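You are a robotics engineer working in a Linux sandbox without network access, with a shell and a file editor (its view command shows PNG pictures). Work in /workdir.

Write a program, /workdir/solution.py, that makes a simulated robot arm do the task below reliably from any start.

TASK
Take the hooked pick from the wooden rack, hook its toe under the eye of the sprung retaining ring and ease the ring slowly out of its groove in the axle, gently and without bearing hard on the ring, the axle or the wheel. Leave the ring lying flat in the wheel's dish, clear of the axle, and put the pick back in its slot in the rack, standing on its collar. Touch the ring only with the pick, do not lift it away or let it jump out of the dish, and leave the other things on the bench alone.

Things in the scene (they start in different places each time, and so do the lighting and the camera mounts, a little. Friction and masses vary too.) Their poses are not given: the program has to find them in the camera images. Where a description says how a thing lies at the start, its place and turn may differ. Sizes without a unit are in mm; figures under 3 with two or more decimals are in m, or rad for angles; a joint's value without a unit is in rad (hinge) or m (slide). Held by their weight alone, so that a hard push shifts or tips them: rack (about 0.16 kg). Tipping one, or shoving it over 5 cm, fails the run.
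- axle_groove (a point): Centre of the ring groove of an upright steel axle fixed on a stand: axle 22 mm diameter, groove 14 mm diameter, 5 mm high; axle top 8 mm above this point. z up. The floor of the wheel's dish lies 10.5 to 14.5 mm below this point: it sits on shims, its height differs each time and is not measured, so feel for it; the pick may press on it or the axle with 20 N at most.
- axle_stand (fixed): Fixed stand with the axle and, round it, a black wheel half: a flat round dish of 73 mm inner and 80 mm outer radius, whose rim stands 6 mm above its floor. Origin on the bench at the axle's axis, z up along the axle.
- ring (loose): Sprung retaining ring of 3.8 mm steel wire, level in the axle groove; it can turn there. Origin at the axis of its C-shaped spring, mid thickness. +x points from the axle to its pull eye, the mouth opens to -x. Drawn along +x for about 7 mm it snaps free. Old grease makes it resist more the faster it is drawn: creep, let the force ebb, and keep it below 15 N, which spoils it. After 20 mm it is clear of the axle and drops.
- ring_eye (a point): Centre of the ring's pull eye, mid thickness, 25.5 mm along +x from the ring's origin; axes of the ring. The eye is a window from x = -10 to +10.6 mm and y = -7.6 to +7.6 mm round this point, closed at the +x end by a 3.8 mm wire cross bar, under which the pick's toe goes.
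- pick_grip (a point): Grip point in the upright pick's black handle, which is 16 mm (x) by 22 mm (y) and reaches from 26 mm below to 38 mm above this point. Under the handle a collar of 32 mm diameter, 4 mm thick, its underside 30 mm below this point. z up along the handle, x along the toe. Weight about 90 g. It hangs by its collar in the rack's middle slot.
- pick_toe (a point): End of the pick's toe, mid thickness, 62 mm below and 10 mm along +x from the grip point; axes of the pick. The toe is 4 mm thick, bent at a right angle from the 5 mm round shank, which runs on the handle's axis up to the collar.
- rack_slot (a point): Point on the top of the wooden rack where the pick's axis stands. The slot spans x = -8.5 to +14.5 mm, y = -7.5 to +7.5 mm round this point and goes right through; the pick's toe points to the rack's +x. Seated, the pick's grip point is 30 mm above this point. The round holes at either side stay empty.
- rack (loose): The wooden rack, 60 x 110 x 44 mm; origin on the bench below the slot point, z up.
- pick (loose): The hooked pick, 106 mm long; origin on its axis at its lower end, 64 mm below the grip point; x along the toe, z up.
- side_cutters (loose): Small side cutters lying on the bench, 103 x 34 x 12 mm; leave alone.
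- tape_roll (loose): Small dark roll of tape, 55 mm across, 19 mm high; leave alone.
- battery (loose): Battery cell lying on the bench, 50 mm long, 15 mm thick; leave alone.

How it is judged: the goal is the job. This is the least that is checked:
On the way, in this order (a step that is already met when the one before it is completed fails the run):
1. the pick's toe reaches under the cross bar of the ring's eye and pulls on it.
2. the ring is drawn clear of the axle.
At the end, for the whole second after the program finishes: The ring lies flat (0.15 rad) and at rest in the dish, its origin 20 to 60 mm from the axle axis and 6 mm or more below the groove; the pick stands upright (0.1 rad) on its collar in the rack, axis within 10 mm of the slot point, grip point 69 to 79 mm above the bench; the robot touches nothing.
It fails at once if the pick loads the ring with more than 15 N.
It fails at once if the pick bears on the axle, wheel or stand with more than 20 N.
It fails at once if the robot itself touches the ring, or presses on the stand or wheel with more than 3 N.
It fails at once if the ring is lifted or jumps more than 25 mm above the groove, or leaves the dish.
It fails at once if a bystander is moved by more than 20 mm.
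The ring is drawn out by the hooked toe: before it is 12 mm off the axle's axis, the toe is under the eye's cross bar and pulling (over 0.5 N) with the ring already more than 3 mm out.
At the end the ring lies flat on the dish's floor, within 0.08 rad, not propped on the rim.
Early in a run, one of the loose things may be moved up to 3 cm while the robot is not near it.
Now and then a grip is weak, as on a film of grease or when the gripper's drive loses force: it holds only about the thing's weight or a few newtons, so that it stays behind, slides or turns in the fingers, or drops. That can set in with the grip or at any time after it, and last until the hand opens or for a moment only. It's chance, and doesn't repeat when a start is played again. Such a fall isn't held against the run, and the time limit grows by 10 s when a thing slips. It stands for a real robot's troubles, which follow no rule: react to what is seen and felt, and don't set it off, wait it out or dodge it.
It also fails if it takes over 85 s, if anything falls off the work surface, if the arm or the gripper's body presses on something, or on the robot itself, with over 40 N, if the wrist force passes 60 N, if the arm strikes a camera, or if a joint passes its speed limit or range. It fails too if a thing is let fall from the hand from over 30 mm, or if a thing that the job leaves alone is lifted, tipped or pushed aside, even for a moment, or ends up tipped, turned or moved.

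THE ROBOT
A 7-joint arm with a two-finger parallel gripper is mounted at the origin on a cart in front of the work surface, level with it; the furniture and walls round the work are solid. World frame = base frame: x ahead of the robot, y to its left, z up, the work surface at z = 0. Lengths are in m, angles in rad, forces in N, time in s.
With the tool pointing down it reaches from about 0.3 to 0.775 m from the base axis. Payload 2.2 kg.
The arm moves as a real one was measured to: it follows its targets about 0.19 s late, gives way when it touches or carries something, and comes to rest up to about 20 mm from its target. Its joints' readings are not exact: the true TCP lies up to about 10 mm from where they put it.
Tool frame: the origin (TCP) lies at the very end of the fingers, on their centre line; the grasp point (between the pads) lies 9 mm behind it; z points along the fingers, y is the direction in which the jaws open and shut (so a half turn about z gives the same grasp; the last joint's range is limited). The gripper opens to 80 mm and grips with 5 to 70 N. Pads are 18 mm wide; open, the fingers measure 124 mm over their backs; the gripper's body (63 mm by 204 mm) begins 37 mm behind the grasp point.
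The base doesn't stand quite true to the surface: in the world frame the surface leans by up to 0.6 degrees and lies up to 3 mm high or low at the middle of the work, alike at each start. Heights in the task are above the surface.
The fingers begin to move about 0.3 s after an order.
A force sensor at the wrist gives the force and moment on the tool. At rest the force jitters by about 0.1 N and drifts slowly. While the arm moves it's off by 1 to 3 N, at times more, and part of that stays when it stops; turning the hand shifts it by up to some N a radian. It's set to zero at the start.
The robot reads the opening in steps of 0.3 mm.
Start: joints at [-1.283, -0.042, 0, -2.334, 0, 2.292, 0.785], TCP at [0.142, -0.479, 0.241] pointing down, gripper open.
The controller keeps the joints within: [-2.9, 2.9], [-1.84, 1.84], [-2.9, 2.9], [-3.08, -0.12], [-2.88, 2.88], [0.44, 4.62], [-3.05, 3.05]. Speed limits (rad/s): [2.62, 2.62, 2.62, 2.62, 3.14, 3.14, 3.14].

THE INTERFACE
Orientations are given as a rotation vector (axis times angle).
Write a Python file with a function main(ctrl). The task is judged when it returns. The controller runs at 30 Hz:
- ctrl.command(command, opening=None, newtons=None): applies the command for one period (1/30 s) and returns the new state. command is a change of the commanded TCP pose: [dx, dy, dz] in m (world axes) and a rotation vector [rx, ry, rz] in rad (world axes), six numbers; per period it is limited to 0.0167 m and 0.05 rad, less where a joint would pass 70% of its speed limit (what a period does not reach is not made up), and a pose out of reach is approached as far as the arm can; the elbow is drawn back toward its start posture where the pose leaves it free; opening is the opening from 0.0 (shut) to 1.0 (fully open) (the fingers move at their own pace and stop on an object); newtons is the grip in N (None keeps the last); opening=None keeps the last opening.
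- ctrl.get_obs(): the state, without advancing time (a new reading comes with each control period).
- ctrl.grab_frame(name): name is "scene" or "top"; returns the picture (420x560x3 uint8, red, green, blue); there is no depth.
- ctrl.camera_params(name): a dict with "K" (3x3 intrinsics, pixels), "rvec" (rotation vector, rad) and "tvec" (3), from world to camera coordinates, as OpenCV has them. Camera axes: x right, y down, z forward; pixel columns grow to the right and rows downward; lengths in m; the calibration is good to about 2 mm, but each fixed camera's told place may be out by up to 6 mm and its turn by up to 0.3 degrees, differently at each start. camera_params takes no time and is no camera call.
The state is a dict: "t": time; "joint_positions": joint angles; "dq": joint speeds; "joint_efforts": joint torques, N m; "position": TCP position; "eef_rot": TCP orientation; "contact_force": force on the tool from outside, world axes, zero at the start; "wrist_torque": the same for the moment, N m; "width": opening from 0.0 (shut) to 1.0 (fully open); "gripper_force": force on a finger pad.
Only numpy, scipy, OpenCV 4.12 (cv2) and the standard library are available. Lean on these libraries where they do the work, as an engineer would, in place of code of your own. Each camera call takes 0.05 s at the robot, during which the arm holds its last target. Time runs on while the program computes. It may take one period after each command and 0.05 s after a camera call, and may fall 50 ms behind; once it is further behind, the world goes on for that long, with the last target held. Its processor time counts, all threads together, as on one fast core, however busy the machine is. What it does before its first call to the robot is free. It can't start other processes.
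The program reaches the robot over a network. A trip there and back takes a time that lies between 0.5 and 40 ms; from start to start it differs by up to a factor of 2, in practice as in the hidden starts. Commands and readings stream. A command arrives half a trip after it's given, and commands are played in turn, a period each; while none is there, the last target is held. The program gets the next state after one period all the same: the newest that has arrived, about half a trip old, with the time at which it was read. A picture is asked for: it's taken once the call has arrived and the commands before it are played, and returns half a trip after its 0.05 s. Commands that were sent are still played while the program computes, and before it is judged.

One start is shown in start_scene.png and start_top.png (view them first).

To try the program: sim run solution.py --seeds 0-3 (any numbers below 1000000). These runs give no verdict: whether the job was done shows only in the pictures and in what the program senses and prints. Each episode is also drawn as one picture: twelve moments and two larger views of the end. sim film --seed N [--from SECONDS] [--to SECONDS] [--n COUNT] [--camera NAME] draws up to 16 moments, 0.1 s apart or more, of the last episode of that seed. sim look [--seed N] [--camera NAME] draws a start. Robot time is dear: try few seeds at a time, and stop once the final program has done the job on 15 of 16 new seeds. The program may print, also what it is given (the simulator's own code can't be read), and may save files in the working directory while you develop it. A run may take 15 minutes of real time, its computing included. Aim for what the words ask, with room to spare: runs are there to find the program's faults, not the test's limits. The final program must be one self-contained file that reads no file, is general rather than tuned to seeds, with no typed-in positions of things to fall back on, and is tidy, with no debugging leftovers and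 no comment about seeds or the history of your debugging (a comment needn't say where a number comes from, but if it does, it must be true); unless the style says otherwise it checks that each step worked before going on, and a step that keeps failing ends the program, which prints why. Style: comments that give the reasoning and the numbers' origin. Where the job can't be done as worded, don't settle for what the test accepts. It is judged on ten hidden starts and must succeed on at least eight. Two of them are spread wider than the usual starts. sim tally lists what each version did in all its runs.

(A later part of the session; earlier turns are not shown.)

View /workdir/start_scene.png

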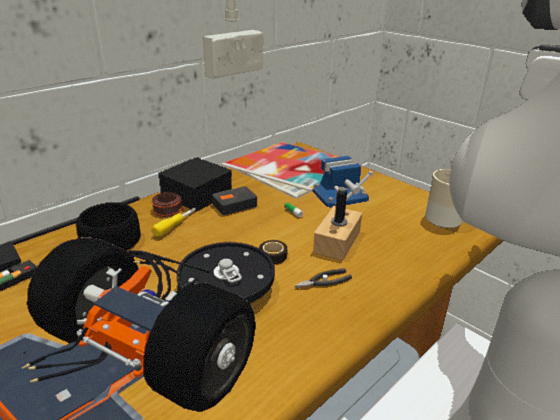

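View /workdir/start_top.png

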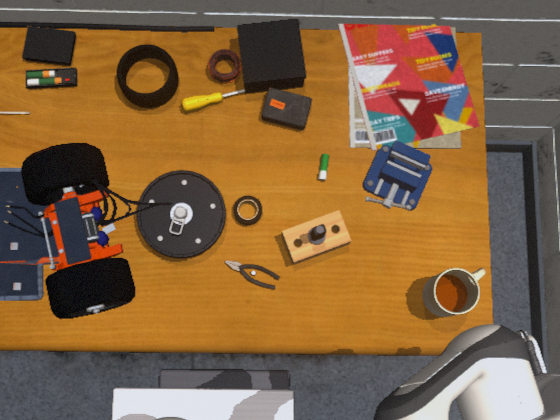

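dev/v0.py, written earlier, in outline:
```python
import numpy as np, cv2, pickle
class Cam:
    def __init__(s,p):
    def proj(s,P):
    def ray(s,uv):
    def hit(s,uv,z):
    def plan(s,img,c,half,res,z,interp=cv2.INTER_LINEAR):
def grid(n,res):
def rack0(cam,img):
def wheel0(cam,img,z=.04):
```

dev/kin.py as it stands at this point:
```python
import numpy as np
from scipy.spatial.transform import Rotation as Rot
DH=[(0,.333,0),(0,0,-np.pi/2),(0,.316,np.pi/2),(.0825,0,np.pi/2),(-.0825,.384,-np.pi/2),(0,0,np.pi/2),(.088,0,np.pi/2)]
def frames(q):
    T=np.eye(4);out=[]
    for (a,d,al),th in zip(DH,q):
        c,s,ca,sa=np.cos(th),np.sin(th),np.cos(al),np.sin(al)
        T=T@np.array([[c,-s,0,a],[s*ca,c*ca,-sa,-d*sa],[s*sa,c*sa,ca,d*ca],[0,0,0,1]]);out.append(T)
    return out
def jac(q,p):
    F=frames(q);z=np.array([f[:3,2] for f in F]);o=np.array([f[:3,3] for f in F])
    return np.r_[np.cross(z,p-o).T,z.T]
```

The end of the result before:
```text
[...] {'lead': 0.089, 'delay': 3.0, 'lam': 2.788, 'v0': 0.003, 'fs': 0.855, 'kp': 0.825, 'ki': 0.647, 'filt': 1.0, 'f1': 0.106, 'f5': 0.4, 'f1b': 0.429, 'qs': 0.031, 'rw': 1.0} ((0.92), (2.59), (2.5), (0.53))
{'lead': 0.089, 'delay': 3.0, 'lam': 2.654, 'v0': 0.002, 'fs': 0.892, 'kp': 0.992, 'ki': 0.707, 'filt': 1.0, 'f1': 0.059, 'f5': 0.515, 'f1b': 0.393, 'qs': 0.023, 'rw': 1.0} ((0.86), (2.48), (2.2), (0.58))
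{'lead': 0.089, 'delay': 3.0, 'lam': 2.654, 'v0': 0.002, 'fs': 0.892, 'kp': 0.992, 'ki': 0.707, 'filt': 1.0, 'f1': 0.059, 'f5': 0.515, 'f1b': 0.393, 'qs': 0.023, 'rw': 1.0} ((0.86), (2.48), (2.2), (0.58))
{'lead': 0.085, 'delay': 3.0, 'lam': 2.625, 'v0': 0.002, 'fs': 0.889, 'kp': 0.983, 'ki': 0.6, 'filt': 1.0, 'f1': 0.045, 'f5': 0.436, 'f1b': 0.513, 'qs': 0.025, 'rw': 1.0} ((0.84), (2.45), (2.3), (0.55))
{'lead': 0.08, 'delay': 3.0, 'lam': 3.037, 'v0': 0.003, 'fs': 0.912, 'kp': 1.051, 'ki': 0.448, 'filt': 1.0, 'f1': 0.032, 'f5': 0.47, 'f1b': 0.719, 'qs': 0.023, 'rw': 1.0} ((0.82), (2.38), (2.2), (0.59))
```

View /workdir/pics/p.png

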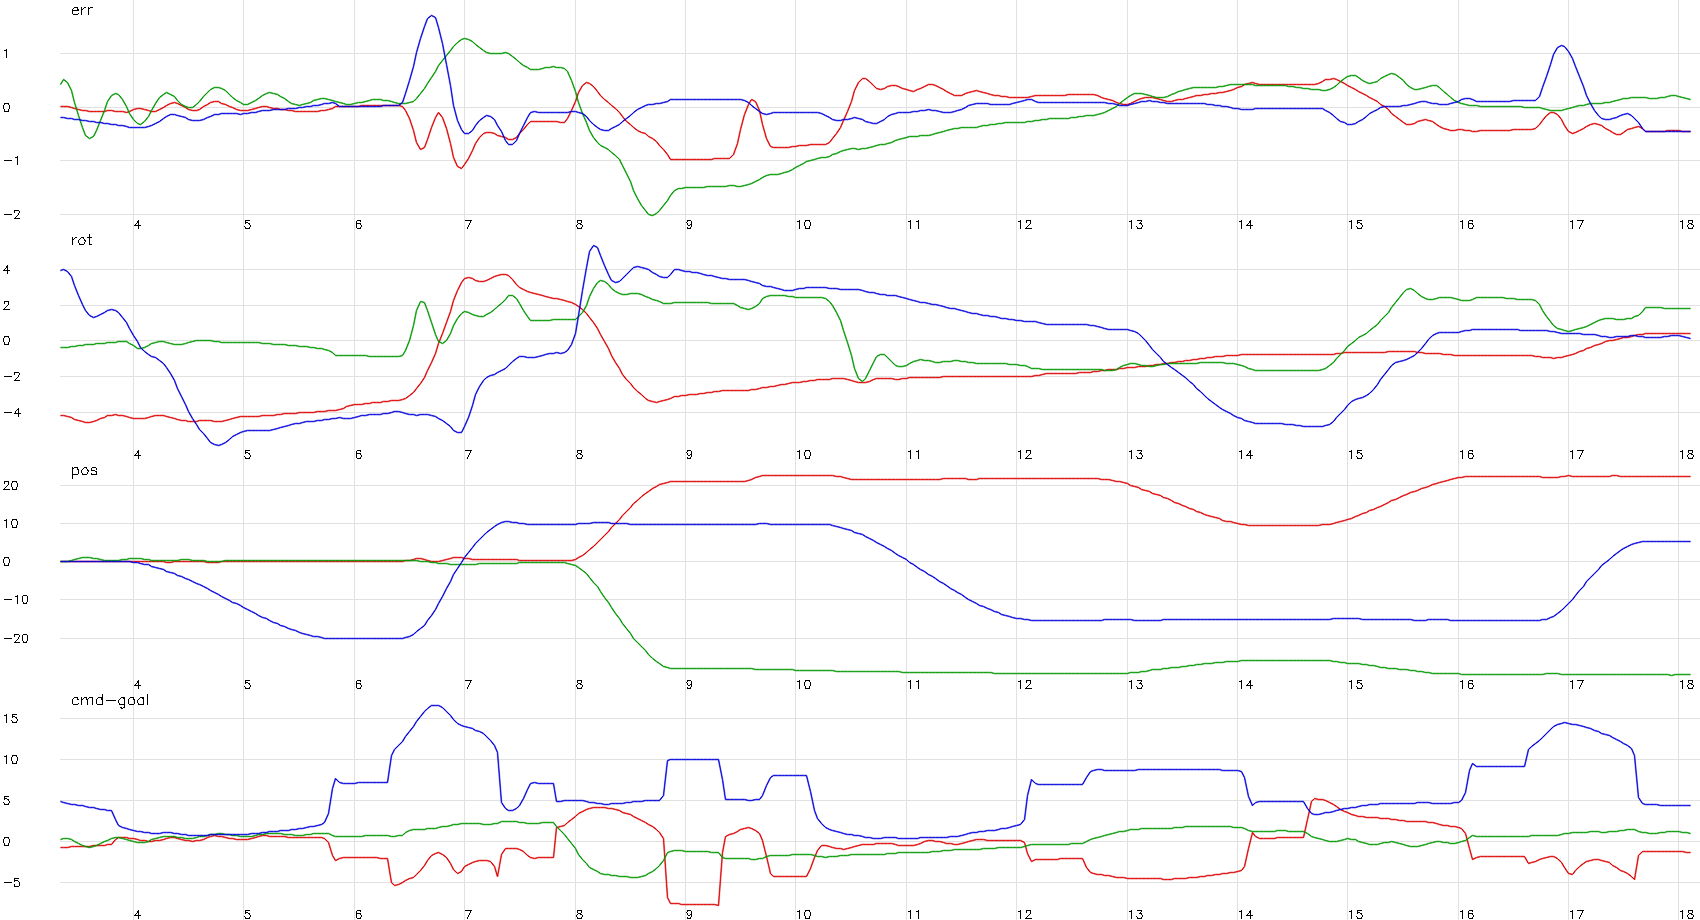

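```bash
cd /workdir; cat > dev/v1.py <<'E'
from v0 import *
from scipy.optimize import least_squares
def blobs(cam,img,c,rad):
    uv=cam.proj(c);h=int(rad*cam.K[0,0]/np.linalg.norm(cam.c-c))+2
    x0,y0=int(uv[0])-h,int(uv[1])-h
    g=img[y0:y0+2*h,x0:x0+2*h].min(2)
    th=cv2.morphologyEx(g,cv2.MORPH_TOPHAT,np.ones((9,9),np.uint8))
    n,lab,st,ce=cv2.connectedComponentsWithStats((th>.4*th.max()).astype(np.uint8));out=[]
    for k in range(1,n):
        if 5<=st[k,4]<=45 and max(st[k,2:4])<=8:
            m=cv2.dilate((lab==k).astype(np.uint8),np.ones((3,3),np.uint8))*np.maximum(th-10,0);M=cv2.moments(m)
            out.append([x0+M['m10']/M['m00'],y0+M['m01']/M['m00'],st[k,4]])
    return np.array(out)
for i in range(16):
    d=pickle.load(open('data/g%d.pkl'%i,'rb'));c=Cam(d['top_p']);im=np.mean(d['top'],0).astype(np.float32)
    s=Cam(d['scene_p']);ims=np.mean(d['scene'],0).astype(np.float32)
    w=wheel0(c,im)[1];res=[]
    for cam,img in ((c,im),(s,ims)):
        b=blobs(cam,img,w,.09);P=np.array([cam.hit(u,.04) for u in b])[:,:2]
        hub=w[:2]
        if cam is s:
            best=max(((np.sum(np.min(np.linalg.norm((P-p+q)[:,None]-P0[None],axis=2),0)<.004),tuple(p-q)) for p in P for q in P0));hub=c0+best[1]
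        P=P[abs(np.linalg.norm(P-hub,axis=1)-.055)<.008]
        def f(x):
            a=np.arctan2(*(P-x[:2]).T[::-1]);a=np.round((a-x[3])/(2*np.pi/5))*2*np.pi/5+x[3]
            return (P-x[:2]-x[2]*np.c_[np.cos(a),np.sin(a)]).ravel()
        a=np.angle(np.sum(np.exp(5j*np.arctan2(*(P-hub).T[::-1]))))/5
        r=least_squares(f,[*hub,.055,a]);P0=P;c0=r.x[:2];res.append(r.x)
        print(i,len(P),(r.x[:3]*1e3).round(1),np.degrees(r.x[3]).round(1),(np.abs(r.fun).max()*1e3).round(2),end=' | ')
    A=[];B=[]
    for cam,x in zip((c,s),res):
        dd=cam.ray(cam.proj([*x[:2],.04]));N=np.eye(3)-np.outer(dd,dd);A.append(N);B.append(N@cam.c)
    X=np.linalg.lstsq(np.vstack(A),np.hstack(B),rcond=None);print((X[0]*1e3).round(1),(np.sqrt(X[1]*2)*1e3).round(1))
E
PYTHONPATH=dev python3 dev/v1.py
```

```text
Traceback (most recent call last):
  File "/workdir/dev/v1.py", line 1, in <module>
    from v0 import *
  File "/workdir/dev/v0.py", line 1, in <module>
    import numpy as np, cv2, pickle
ModuleNotFoundError: No module named 'cv2'
```

```bash
cd /workdir; python3 dev/v1.py
```

```text
0 5 [577.6 -67.9  57.7] -0.7 0.1 | 0 5 [560.4 -62.3  56.7] -0.4 0.6 | [577.1 -70.6  30.1] [8.3]
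1 5 [466.1  58.3  57.7] 15.9 1.55 | 1 5 [465.4  59.4  56.6] 15.4 1.92 | [466.4  58.5  39. ] [0.2]
2 5 [527.5   6.6  57.9] -14.1 0.07 | 2 5 [506.8  20.4  56.3] -13.8 0.28 | [530.    6.4  21.8] [4.7]
3 5 [463.7 -86.1  57.8] 3.0 0.22 | 3 5 [462.  -75.6  57.7] 3.3 0.4 | [467.  -84.4  32.8] [5.2]
4 5 [587.1 -68.4  57.4] -14.7 0.16 | 4 5 [590.  -63.9  57.5] -13.8 0.71 | [589.5 -66.7  38.4] [5.]
5 5 [457.3 -20.7  57.5] -9.1 0.12 | 5 5 [458.1 -12.8  57.3] -8.3 0.49 | [460.4 -18.7  35.3] [5.5]
6 5 [504.5   7.3  57.8] -4.1 0.18 | 6 5 [506.5  13.6  57.8] -3.9 0.23 | [507.4   9.4  36.6] [5.5]
7 5 [462.  -56.5  57.8] -9.3 0.11 | 7 5 [449.2 -48.7  56.9] -9.2 0.54 | [462.  -57.8  30. ] [4.6]
8 5 [538.1  35.3  57.6] 9.9 0.13 | 8 4 [538.3  42.   57.2] 10.1 0.24 | [540.9  37.5  36. ] [4.9]
9 5 [593.6 -89.5  57.6] 9.4 0.09 | 9 5 [573.7 -79.3  56.8] 9.8 0.32 | [594.1 -91.9  27.5] [7.8]
10 5 [504.8 -27.5  57.7] -10.9 0.05 | 10 5 [501.2 -24.1  57.5] -10.7 0.24 | [505.4 -27.4  36.7] [0.3]
11 5 [441.6  25.   57.7] -16.1 0.14 | 11 5 [441.7  30.6  57.5] -15.1 2.07 | [443.7  26.5  36.3] [3.7]
12 5 [470.1  44.1  57.6] -1.6 0.08 | 12 5 [463.2  45.7  57.2] -1.0 0.43 | [469.4  43.2  35.7] [4.1]
13 5 [498.5 -77.2  57.8] -15.1 0.11 | 13 5 [486.8 -73.8  57.5] -14.8 0.37 | [497.  -79.2  33.8] [7.]
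14 5 [581.5 -76.6  57.7] 12.6 0.13 | 14 5 [576.4 -72.   57.1] 12.7 0.37 | [582.5 -76.7  35.6] [0.6]
15 5 [586.1 -59.8  57.6] 12.3 0.14 | 15 5 [572.5 -57.5  56.6] 12.2 0.48 | [584.9 -62.3  33.8] [7.9]
```

```bash
cd /workdir; cat > dev/cap.py <<'E'
from v0 import *
from kin import *
from scipy.optimize import least_squares
L,P,sp,tp=pickle.load(open('data/ex1.pkl','rb'));T=Cam(tp)
obs=[];ims=[]
for tag,o,_,im in P[1:]:
    R=Rot.from_rotvec(o['eef_rot']);uv=T.proj(o['position']+R.apply([0,0,-.29]))
    a=np.arange(72)*2*np.pi/72;r=np.arange(12,42,.25);g=cv2.GaussianBlur(im.astype(np.float32).min(2),(0,0),.6)
    pr=cv2.remap(g,(uv[0]+np.outer(np.cos(a),r)).astype('f4'),(uv[1]+np.outer(np.sin(a),r)).astype('f4'),1)
    d=np.gradient(pr,axis=1);k=d.argmax(1);ok=d.max(1)>6
    pts=uv+r[k,None]*np.c_[np.cos(a),np.sin(a)];obs.append((frames(o['joint_positions']),pts[ok]))
    z=cv2.resize(cv2.getRectSubPix(im,(90,90),tuple(map(float,uv))),None,fx=5,fy=5)
    for p in pts[ok]:cv2.circle(z,tuple(((p-uv+45)*5).astype(int)),1,(255,0,0))
    ims.append(z)
cv2.imwrite('pics/z.png',cv2.vconcat([cv2.hconcat(ims[:4]),cv2.hconcat(ims[3:7])])[...,::-1])
for link in (5,6):
  def f(x):
    out=[]
    for F,pts in obs:
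        F=F[link];Rr=F[:3,:3]@Rot.from_rotvec([x[3],x[4],0] if link==6 else [np.pi/2+x[3],0,x[4]]).as_matrix()
        if link==5:Rr=F[:3,:3]@(Rot.from_rotvec([x[3],0,x[4]])*Rot.from_rotvec([np.pi/2,0,0])).as_matrix()
        c=F[:3,:3]@x[:3]+F[:3,3]+[x[6],x[7],0];n=Rr[:,2]
        d=np.array([T.ray(p) for p in pts]);X=T.c+d*(((c-T.c)@n)/(d@n))[:,None]
        out.append(np.linalg.norm(X-c,axis=1)-x[5])
    return np.concatenate(out)*1e3
  r=least_squares(f,([.088,.08,0] if link==5 else [0,0,-.08])+[0,0,.033,0,0],loss='cauchy',f_scale=.5);print(link,r.x.round(4),np.median(abs(r.fun)))
E
python3 dev/cap.py
```

View /workdir/pics/z.png

```text
5 [ 0.0883  0.0704  0.0003  0.0111 -0.199   0.034  -0.0039  0.0091] 0.4013534118223125
6 [-0.0018  0.0015 -0.0723  0.1747  0.0284  0.0338 -0.0041  0.0112] 0.473848937362846
```

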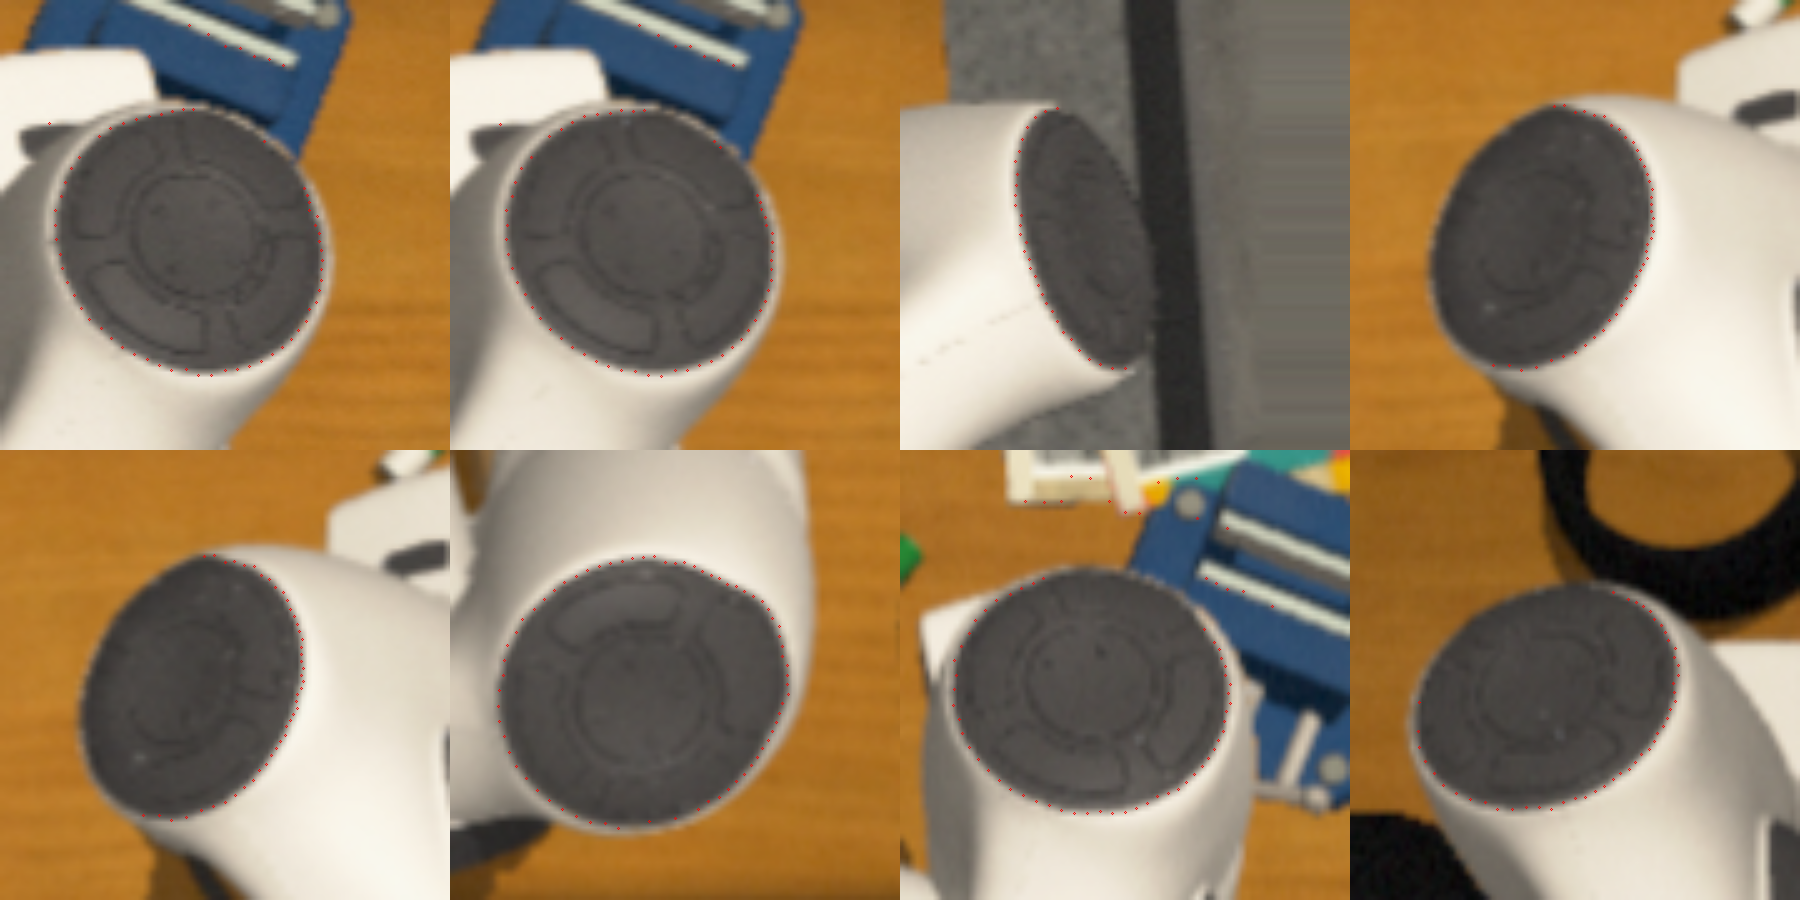

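```bash
cd /workdir; mkdir -p src; cat > src/0head.py <<'E'
from collections import deque

import cv2
import numpy as np
from scipy.optimize import least_squares
from scipy.spatial.transform import Rotation

cv2.setNumThreads(1)

MM = 0.001
DT = 1 / 30
UP = np.array([0.0, 0.0, 1.0])

RACK_TOP = 44 * MM
RACK_HALF = np.array([30, 55]) * MM
PICK_LENGTH = 106 * MM
COLLAR_Z = 34 * MM
PALM_DEPTH = 46 * MM
HOLE_Y, HOLE_RADIUS = 35 * MM, 7 * MM
BOLT_CIRCLE = 58 * MM
CAP_CENTRE, CAP_RADIUS, CAP_TILT = np.array([88, 70.4, 0]) * MM, 34 * MM, 0.2


class Failure(Exception):
    """A step did not work."""


def heading(yaw):
    return np.array([np.cos(yaw), np.sin(yaw), 0.0])


def turned(yaw):
    return Rotation.from_rotvec(yaw * UP)


def wrapped(angle, period=2 * np.pi):
    return (angle + period / 2) % period - period / 2


def limited(v, size):
    return v * min(1.0, size / max(np.linalg.norm(v), 1e-12))


def circle(count):
    return np.array([heading(a) for a in np.arange(count) * 2 * np.pi / count])


E
cat > src/1arm.py <<'E'
# ------------------------------------------------------------------------------------------ arm

# Link lengths and twists (a, d, alpha) of this arm type; they reproduce its TCP readings.
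LINKS = [(0, 0.333, 0), (0, 0, -np.pi / 2), (0, 0.316, np.pi / 2), (0.0825, 0, np.pi / 2),
         (-0.0825, 0.384, -np.pi / 2), (0, 0, np.pi / 2), (0.088, 0, np.pi / 2)]
FLANGE_DEPTH = 0.112
# Fitted to logged joint torques: the arm acts as a soft spring at the flange plus a spring in each
# joint, against dry friction that leaves a dead band of about 8 mm at the hand.
FLANGE_STIFFNESS = np.array([400.0] * 3 + [15.0] * 3)
JOINT_STIFFNESS = np.array([40.0, 30, 50, 25, 35, 25, 10])
JOINT_FRICTION = np.array([1.0, 1.05, 0.9, 0.85, 0.72, 0.82, 0.44])
SAG_TORQUE = np.array([0, -2.0, 0, 0.7, 0, 0, 0])
STEERED = [0, 1, 3, 4, 5, 6]    # the third joint belongs to the controller's elbow posture


def link_frames(q):
    frames, T = [], np.eye(4)
    for (a, d, alpha), angle in zip(LINKS, q):
        c, s, ca, sa = np.cos(angle), np.sin(angle), np.cos(alpha), np.sin(alpha)
        T = T @ [[c, -s, 0, a], [s * ca, c * ca, -sa, -d * sa], [s * sa, c * sa, ca, d * ca], [0, 0, 0, 1]]
        frames.append(T)
    return np.array(frames)


def jacobian(frames, point):
    axes = frames[STEERED, :3, 2]
    return np.vstack([np.cross(axes, point - frames[STEERED, :3, 3]).T, axes.T])


def hand_down(yaw):
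    """Fingers down, jaws opening along the given heading."""
    return Rotation.from_matrix(np.column_stack([np.cross(heading(yaw), -UP), heading(yaw), -UP]))


class Arm:
    """Steers a point fixed in the hand along a path to about 1 mm, in spite of sag and friction."""

    def __init__(self, ctrl):
        self.ctrl = ctrl
        self.tool = np.zeros(3)
        self.opening, self.newtons = 1.0, 70.0
        self.forces = deque(maxlen=8)
        self.zero = np.zeros(3)
        self.trim = np.zeros(6)
        self.read(ctrl.get_obs())
        self.restart(self.pos, self.rot)
        # At rest the arm hangs about 3.6 mm under its target.
        self.sent, self.sent_rot = self.pos + 3.6 * MM * UP, self.rot

    def read(self, obs):
        self.obs, self.time = obs, obs["t"]
        self.rot = Rotation.from_rotvec(obs["eef_rot"])
        self.pos = obs["position"] + self.rot.apply(self.tool)
        self.forces.append(np.array(obs["contact_force"]))
        self.force = self.forces[-1] - self.zero

    def tare(self):
        self.zero = np.mean(self.forces, axis=0)
        self.force = self.forces[-1] - self.zero

    def restart(self, goal, rot=None):
        """Let the path start afresh from a pose, without counting the jump as a speed."""
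        self.goal, self.goal_rot = goal, self.goal_rot if rot is None else rot
        self.due = deque([(self.goal, self.goal_rot)] * 3, maxlen=3)

    def set_tool(self, tool):
        change, self.tool = tool - self.tool, tool
        self.pos = self.pos + self.rot.apply(change)
        self.restart(self.goal + self.goal_rot.apply(change))

    def step(self, goal, rot=None, push=np.zeros(3), free=None):
        rot = self.goal_rot if rot is None else rot
        speed = np.r_[goal - self.goal, (rot * self.goal_rot.inv()).as_rotvec()] / DT
        self.goal, self.goal_rot = goal, rot
        due, due_rot = self.due[0]
        self.due.append((goal, rot))
        error = np.r_[due - self.pos, (due_rot * self.rot.inv()).as_rotvec()]

        q = self.obs["joint_positions"]
        frames = link_frames(q)
        J = jacobian(frames, self.pos)
        Jf = jacobian(frames, self.obs["position"] - self.rot.apply(FLANGE_DEPTH * UP))
        stiffness = Jf.T * FLANGE_STIFFNESS @ Jf + np.diag(JOINT_STIFFNESS[STEERED])
        share = 0.9 * np.array([0.05 + 0.55 * np.exp(-abs(q[2]) / 0.023), 1, 1, 0.5, 1, 0.5])
        wanted = np.linalg.solve(J, speed + 3.0 * error) / (0.003 * np.array([1, 1, 1, 2, 2, 4]))
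        torque = share * JOINT_FRICTION[STEERED] * np.tanh(wanted) + SAG_TORQUE[STEERED] + J[:3].T @ push
        self.trim += 0.7 * DT * np.r_[limited(error[:3], 2 * MM), limited(error[3:], 0.01)]
        shift = (J @ np.linalg.solve(stiffness, torque) + 0.09 * speed + self.trim
                 + 0.75 * np.r_[limited(error[:3], 5 * MM), limited(error[3:], 0.02)])

        target_rot = Rotation.from_rotvec(shift[3:]) * rot
        move = limited(goal + shift[:3] - target_rot.apply(self.tool) - self.sent, 0.016)
        turn = limited((target_rot * self.sent_rot.inv()).as_rotvec(), 0.048)
        self.sent, self.sent_rot = self.sent + move, Rotation.from_rotvec(turn) * self.sent_rot
        self.read(self.ctrl.command(np.r_[move, turn], self.opening, self.newtons))

    def wait(self, seconds):
        for _ in range(round(seconds / DT)):
            self.step(self.goal)

    def move(self, goal, rot=None, speed=0.2, stop=None):
        """Straight, smooth move. Returns False if stop() ended it early."""
        start, start_rot = self.goal, self.goal_rot
        turn = np.zeros(3) if rot is None else (rot * start_rot.inv()).as_rotvec()
        length = np.linalg.norm(goal - start)
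        seconds = max(1.5 * length / speed, np.sqrt(6 * length / 0.5), 1.5 * np.linalg.norm(turn) / 1.3, 0.2)
        for s in np.linspace(0, 1, round(seconds / DT) + 1)[1:]:
            s = s * s * (3 - 2 * s)
            self.step(start + s * (goal - start), Rotation.from_rotvec(s * turn) * start_rot)
            if stop and stop():
                self.restart(self.pos)
                return False
        return True

    def settle(self, tolerance=1 * MM, patience=1.0):
        self.wait(0.2)
        end = self.time + patience
        while np.linalg.norm(self.goal - self.pos) > tolerance and self.time < end:
            self.step(self.goal)

    def feel(self, direction, distance, speed, newtons):
        """Creep along a direction until something pushes back. Returns whether something did."""
        start = self.goal
        while (self.pos - start) @ direction < distance - 0.5 * MM:
            gone = (self.goal - start) @ direction
            self.step(self.goal + direction * min(speed * DT, distance + 2 * MM - gone))
            if -self.force @ direction > newtons:
                self.restart(self.goal + direction * ((self.pos - self.goal) @ direction))
                return True
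        self.restart(start + direction * distance)
        return False


E
cat > src/2vision.py <<'E'
# --------------------------------------------------------------------------------------- vision

class Camera:
    def __init__(self, ctrl, name):
        self.ctrl, self.name = ctrl, name
        params = ctrl.camera_params(name)
        self.R = Rotation.from_rotvec(params["rvec"]).as_matrix()
        self.centre = -self.R.T @ params["tvec"]
        self.focal = params["K"][0][0]
        self.P = params["K"] @ np.column_stack([self.R, params["tvec"]])

    def grab(self, count=1):
        return np.mean([self.ctrl.grab_frame(self.name) for _ in range(count)], axis=0, dtype=np.float32)

    def project(self, points):
        h = points @ self.P[:, :3].T + self.P[:, 3]
        return h[..., :2] / h[..., 2:]

    def slide(self, points, z):
        """Where the lines of sight through the points meet the level z."""
        rays = points - self.centre
        return self.centre + rays * (z - self.centre[2]) / rays[..., 2:]

    def plan(self, image, centre, half, cell):
        """The picture as a map of the level plane through centre: columns along x, rows along y."""
        n = np.round(np.broadcast_to(half, 2) / cell).astype(int)
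        corner = centre - cell * np.r_[n, 0]
        to_world = np.array([[cell, 0, corner[0]], [0, cell, corner[1]], [0, 0, corner[2]], [0, 0, 1]])
        return cv2.warpPerspective(image, self.P @ to_world, tuple(2 * n + 1), borderMode=cv2.BORDER_REPLICATE,
                                   flags=cv2.INTER_CUBIC | cv2.WARP_INVERSE_MAP), corner

    def sample(self, image, points):
        uv = self.project(points).astype(np.float32)
        return cv2.remap(image, uv[..., 0], uv[..., 1], cv2.INTER_CUBIC, borderMode=cv2.BORDER_REPLICATE)


def find_outline(cam, grey, points, normals, guess, reach, yaws):
    """Find a level outline whose normals point to the brighter side: origin, yaw and score (0..1).

    The search counts only which way the brightness rises, not by how much, so that light and shadow
    do not matter. The best match is then drawn onto the steepest slopes across its edges.
    """
    cell = 2 * MM
    n = int(np.linalg.norm(points, axis=1).max() / cell) + 2
    plan, corner = cam.plan(grey, guess, np.add(reach, n * cell), cell)
    plan = cv2.GaussianBlur(np.log(np.maximum(plan, 10)), (0, 0), 1.0)
    slope = np.dstack(np.gradient(plan)[::-1])
    slope /= np.linalg.norm(slope, axis=2, keepdims=True) + 0.02
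    best = (-np.inf,)
    for yaw in yaws:
        template = np.zeros((2 * n + 1, 2 * n + 1, 2), np.float32)
        cols, rows = np.round(turned(yaw).apply(points)[:, :2] / cell).astype(int).T + n
        np.add.at(template, (rows, cols), turned(yaw).apply(normals)[:, :2] / len(points))
        _, score, _, at = cv2.minMaxLoc(cv2.matchTemplate(slope, template, cv2.TM_CCORR))
        if score > best[0]:
            best = score, corner + cell * np.array([at[0] + n, at[1] + n, 0]), yaw
    score, origin, yaw = best

    across = np.linspace(-5, 5, 41) * MM
    for spread in (4 * MM, 3 * MM, 3 * MM):
        p, d = turned(yaw).apply(points), turned(yaw).apply(normals)
        profiles = cam.sample(grey, origin + p[:, None] + across[:, None] * d[:, None])
        rise = np.maximum(np.gradient(profiles, axis=1), 0) ** 3 * np.exp(-(across / spread) ** 2)
        offset = rise @ across / (rise.sum(axis=1) + 1e-9)
        weight = np.tanh(rise.sum(axis=1) / (0.1 * np.median(rise.sum(axis=1)) + 1e-9))
        A = np.column_stack([d[:, :2], np.cross(p, d)[:, 2] * (len(yaws) > 1)])
        fix = least_squares(lambda x: weight * (A @ x - offset) / MM, np.zeros(3), loss="cauchy", f_scale=0.7).x
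        origin, yaw = origin + [fix[0], fix[1], 0], yaw + fix[2] * (len(yaws) > 1)
    return origin, yaw, score


def find_rack(cam, image, guess, reach, yaws):
    """Slot point and heading of the rack, from its pale top face with the two dark holes."""
    points, normals = [], []
    for axis, sign in ((0, 1), (0, -1), (1, 1), (1, -1)):
        out, along = sign * np.eye(3)[axis], np.eye(3)[1 - axis]
        for s in np.arange(3 * MM - RACK_HALF[1 - axis], RACK_HALF[1 - axis] - 2 * MM, 2 * MM):
            points.append(out * RACK_HALF[axis] + along * s)
            normals.append(-out)
    for y in (HOLE_Y, -HOLE_Y):
        points.extend(HOLE_RADIUS * circle(20) + [0, y, 0])
        normals.extend(circle(20))
    return find_outline(cam, image[..., 1:].mean(axis=2), np.array(points), np.array(normals), guess, reach, yaws)


def find_wrist(cam, image, q):
    """How far the top camera sees the dark cap on the wrist from where the joint readings put it."""
    link = link_frames(q)[5]
    tilt = Rotation.from_matrix(link[:3, :3]) * Rotation.from_euler("xz", [np.pi / 2, -CAP_TILT])
    centre = link[:3, :3] @ CAP_CENTRE + link[:3, 3]
    rim = cam.slide(centre + CAP_RADIUS * tilt.apply(circle(90)), centre[2]) - centre
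    seen, _, score = find_outline(cam, image.min(axis=2), rim, rim / np.linalg.norm(rim, axis=1)[:, None],
                                  centre, 30 * MM, [0.0])
    return seen - centre, score


def find_hub(cam, image):
    """Rough place of the wheel: a white hub in a black disc on the brighter bench."""
    cell, n = 3 * MM, 30
    plan, corner = cam.plan(image[..., 0], WORK_CENTRE, WORK_HALF + n * cell, cell)
    r = cell * np.hypot(*np.mgrid[-n:n + 1, -n:n + 1])
    template = np.select([r < 20 * MM, r < 80 * MM], [1.5, 0.0], 1.0).astype(np.float32)
    _, score, _, at = cv2.minMaxLoc(cv2.matchTemplate(plan, template, cv2.TM_CCOEFF_NORMED))
    return corner + cell * np.array([at[0] + n, at[1] + n, 0]), score


WORK_CENTRE, WORK_HALF = np.array([0.5, 0.0, RACK_TOP]), np.array([0.28, 0.55])

E
cat > dev/rec.py <<'E'

# ---- development recorder
import pickle as _pk, time as _time, traceback as _tb
class _Rec:
    def __init__(s,c):s.c=c;s.obs=[];s.pics=[];s.notes=[];s.last=None
    def get_obs(s):s.last=s.c.get_obs();return s.last
    def camera_params(s,n):return s.c.camera_params(n)
    def command(s,c,opening=None,newtons=None):
        o=s.c.command(c,opening,newtons);s.last=o;a=_ARM[0];s.obs.append((o,a.goal.copy(),a.tool.copy(),a.sent.copy(),a.zero.copy()));return o
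    def grab_frame(s,n):
        im=s.c.grab_frame(n);s.pics.append((n,s.last,im));return im
_ARM=[None];_ai=Arm.__init__
def _init(self,c):_ARM[0]=self;_ai(self,c)
Arm.__init__=_init
_main=main
def main(ctrl):
    r=_Rec(ctrl)
    try:_main(r)
    except Exception:print(_tb.format_exc())
    finally:
        cams={n:ctrl.camera_params(n) for n in('scene','top')}
        _pk.dump(dict(obs=r.obs,pics=r.pics,cams=cams),open('/workdir/data/run_%d.pkl'%(_time.time_ns()//1000),'wb'))
E
cat > dev/run.sh <<'E'
#!/bin/bash
# usage: run.sh program seed...   (records each episode in data/r<seed>.pkl)
cd /workdir; p=$1; shift; cat $p dev/rec.py > dev/cur.py
for s in "$@"; do sim run dev/cur.py --seeds $s | grep -v '^1 run'; mv data/run_*.pkl data/r$s.pkl; done
E
chmod +x dev/run.sh
cat > dev/off.py <<'E'
import pickle,sys,time,glob
for f in sorted(glob.glob('/workdir/src/[012]*.py')):exec(open(f).read())
class Fake:
    def __init__(s,c):s.c=c
    def camera_params(s,n):return s.c[n]
def start(i):
    d=pickle.load(open('/workdir/data/g%d.pkl'%i,'rb'));f=Fake({n:d[n+'_p'] for n in('top','scene')})
    return Camera(f,'top'),Camera(f,'scene'),np.mean(d['top'][:2],0,dtype='f4'),np.mean(d['scene'][:2],0,dtype='f4')
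def run(i):
    d=pickle.load(open('/workdir/data/r%s.pkl'%i,'rb'));f=Fake(d['cams']);return Camera(f,'top'),Camera(f,'scene'),d
def crop(im,uv,h,k):return cv2.resize(cv2.getRectSubPix(np.clip(im,0,255).astype(np.uint8),(2*h,2*h),(int(uv[0])+.5,int(uv[1])+.5)),None,fx=k,fy=k,interpolation=cv2.INTER_CUBIC)
def sheet(ims,n,fn='/workdir/pics/z.png'):
    ims=list(ims);ims+=[ims[0]*0]*(-len(ims)%n);cv2.imwrite(fn,cv2.vconcat([cv2.hconcat(ims[i:i+n]) for i in range(0,len(ims),n)])[...,::-1])
np.set_printoptions(suppress=True,linewidth=170)
E
cat > dev/t1.py <<'E'
from off import *
ims=[]
for i in range(16):
    T,S,a,b=start(i);t0=time.process_time()
    r=find_rack(T,a,WORK_CENTRE,WORK_HALF,np.arange(-18,18)*np.pi/36);t1=time.process_time()
    s=find_rack(S,b,r[0],.05,r[1]+np.arange(-4,5)*.08);t2=time.process_time()
    print(i,(r[0]*1e3).round(1),round(np.degrees(r[1]),1),round(r[2],2),((s[0]-r[0])*1e3).round(1),round(np.degrees(s[1]-r[1]),1),round(s[2],2),round(t1-t0,2),round(t2-t1,2),find_hub(T,a))
    for c,im,x in((T,a,r),(S,b,s)):
        g=np.mgrid[-45:45:.3,-70:70:.3].transpose(1,2,0)*MM;P=x[0]+turned(x[1]).apply(np.dstack([g,g[...,0]*0]).reshape(-1,3)).reshape(*g.shape[:2],3)
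        z=np.clip(c.sample(im,P),0,255).astype(np.uint8);cv2.rectangle(z,(50,50),(417,250),(255,0,0))
        for y in(-35,35):cv2.circle(z,(int((70+y)/.3),150),23,(255,0,0))
        cv2.circle(z,(233,150),53,(0,255,0));ims.append(z)
sheet(ims[:20],4)
E
python3 dev/t1.py
```

View /workdir/pics/z.png

```text
0 [ 435.5 -307.    44. ] 15.6 0.87 [-6.8 -5.3  0. ] -0.0 0.72 0.64 0.04 (array([ 0.575, -0.069,  0.044]), 0.8187519907951355)
1 [ 390.6 -267.3   44. ] 3.7 0.92 [ 6.4 -5.4  0. ] 0.2 0.69 0.87 0.03 (array([0.464, 0.057, 0.044]), 0.906306266784668)
2 [ 427. -195.   44.] 10.0 0.91 [-10.4   7.1   0. ] 0.1 0.6 0.83 0.03 (array([0.527, 0.006, 0.044]), 0.8456683158874512)
3 [ 373.8 -313.    44. ] -22.2 0.9 [5.9 0.5 0. ] 0.1 0.81 0.9 0.04 (array([ 0.464, -0.087,  0.044]), 0.9130948781967163)
4 [ 420.  -222.9   44. ] -1.1 0.91 [10.7 -7.1  0. ] 0.5 0.69 0.87 0.04 (array([ 0.584, -0.069,  0.044]), 0.8170977830886841)
5 [ 465.3 -218.2   44. ] 35.6 0.93 [10.5 -3.6  0. ] 0.4 0.8 0.97 0.04 (array([ 0.455, -0.021,  0.044]), 0.9046286940574646)
6 [ 389.8 -319.9   44. ] -0.2 0.93 [ 8.6 -4.9  0. ] -0.1 0.66 0.95 0.04 (array([0.503, 0.006, 0.044]), 0.9019073247909546)
7 [ 327.7 -299.    44. ] -17.4 0.91 [-5.7  0.2  0. ] -0.2 0.81 0.86 0.03 (array([ 0.461, -0.057,  0.044]), 0.9020560383796692)
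8 [ 413.9 -263.    44. ] 6.6 0.92 [10.5 -6.   0. ] 0.1 0.68 0.86 0.04 (array([0.536, 0.033, 0.044]), 0.8874388933181763)
9 [ 445.5 -223.3   44. ] -8.8 0.92 [-8.9 -2.4  0. ] 0.0 0.8 0.86 0.03 (array([ 0.59 , -0.09 ,  0.044]), 0.7455481886863708)
10 [ 404.  -172.3   44. ] -1.6 0.9 [ 3.2 -6.1  0. ] -0.2 0.72 0.91 0.04 (array([ 0.503, -0.027,  0.044]), 0.9145491123199463)
11 [ 410. -390.   44.] 6.2 0.9 [8.2 0.1 0. ] 0.8 0.51 0.87 0.03 (array([0.44 , 0.024, 0.044]), 0.8566930294036865)
12 [ 397.1 -227.9   44. ] -11.4 0.92 [ 2.5 -9.2  0. ] 0.2 0.79 0.92 0.04 (array([0.47 , 0.045, 0.044]), 0.9037689566612244)
13 [ 385.6 -289.3   44. ] 5.4 0.91 [-3.3 -8.9  0. ] 0.2 0.67 0.94 0.03 (array([ 0.497, -0.078,  0.044]), 0.9153666496276855)
14 [ 376.9 -234.5   44. ] 14.3 0.92 [ 3.7 -5.3  0. ] 0.1 0.76 0.85 0.04 (array([ 0.581, -0.075,  0.044]), 0.8249762654304504)
15 [ 394.8 -243.    44. ] -15.7 0.91 [-5.  -4.9  0. ] -0.1 0.81 0.91 0.04 (array([ 0.584, -0.06 ,  0.044]), 0.7911981344223022)
```

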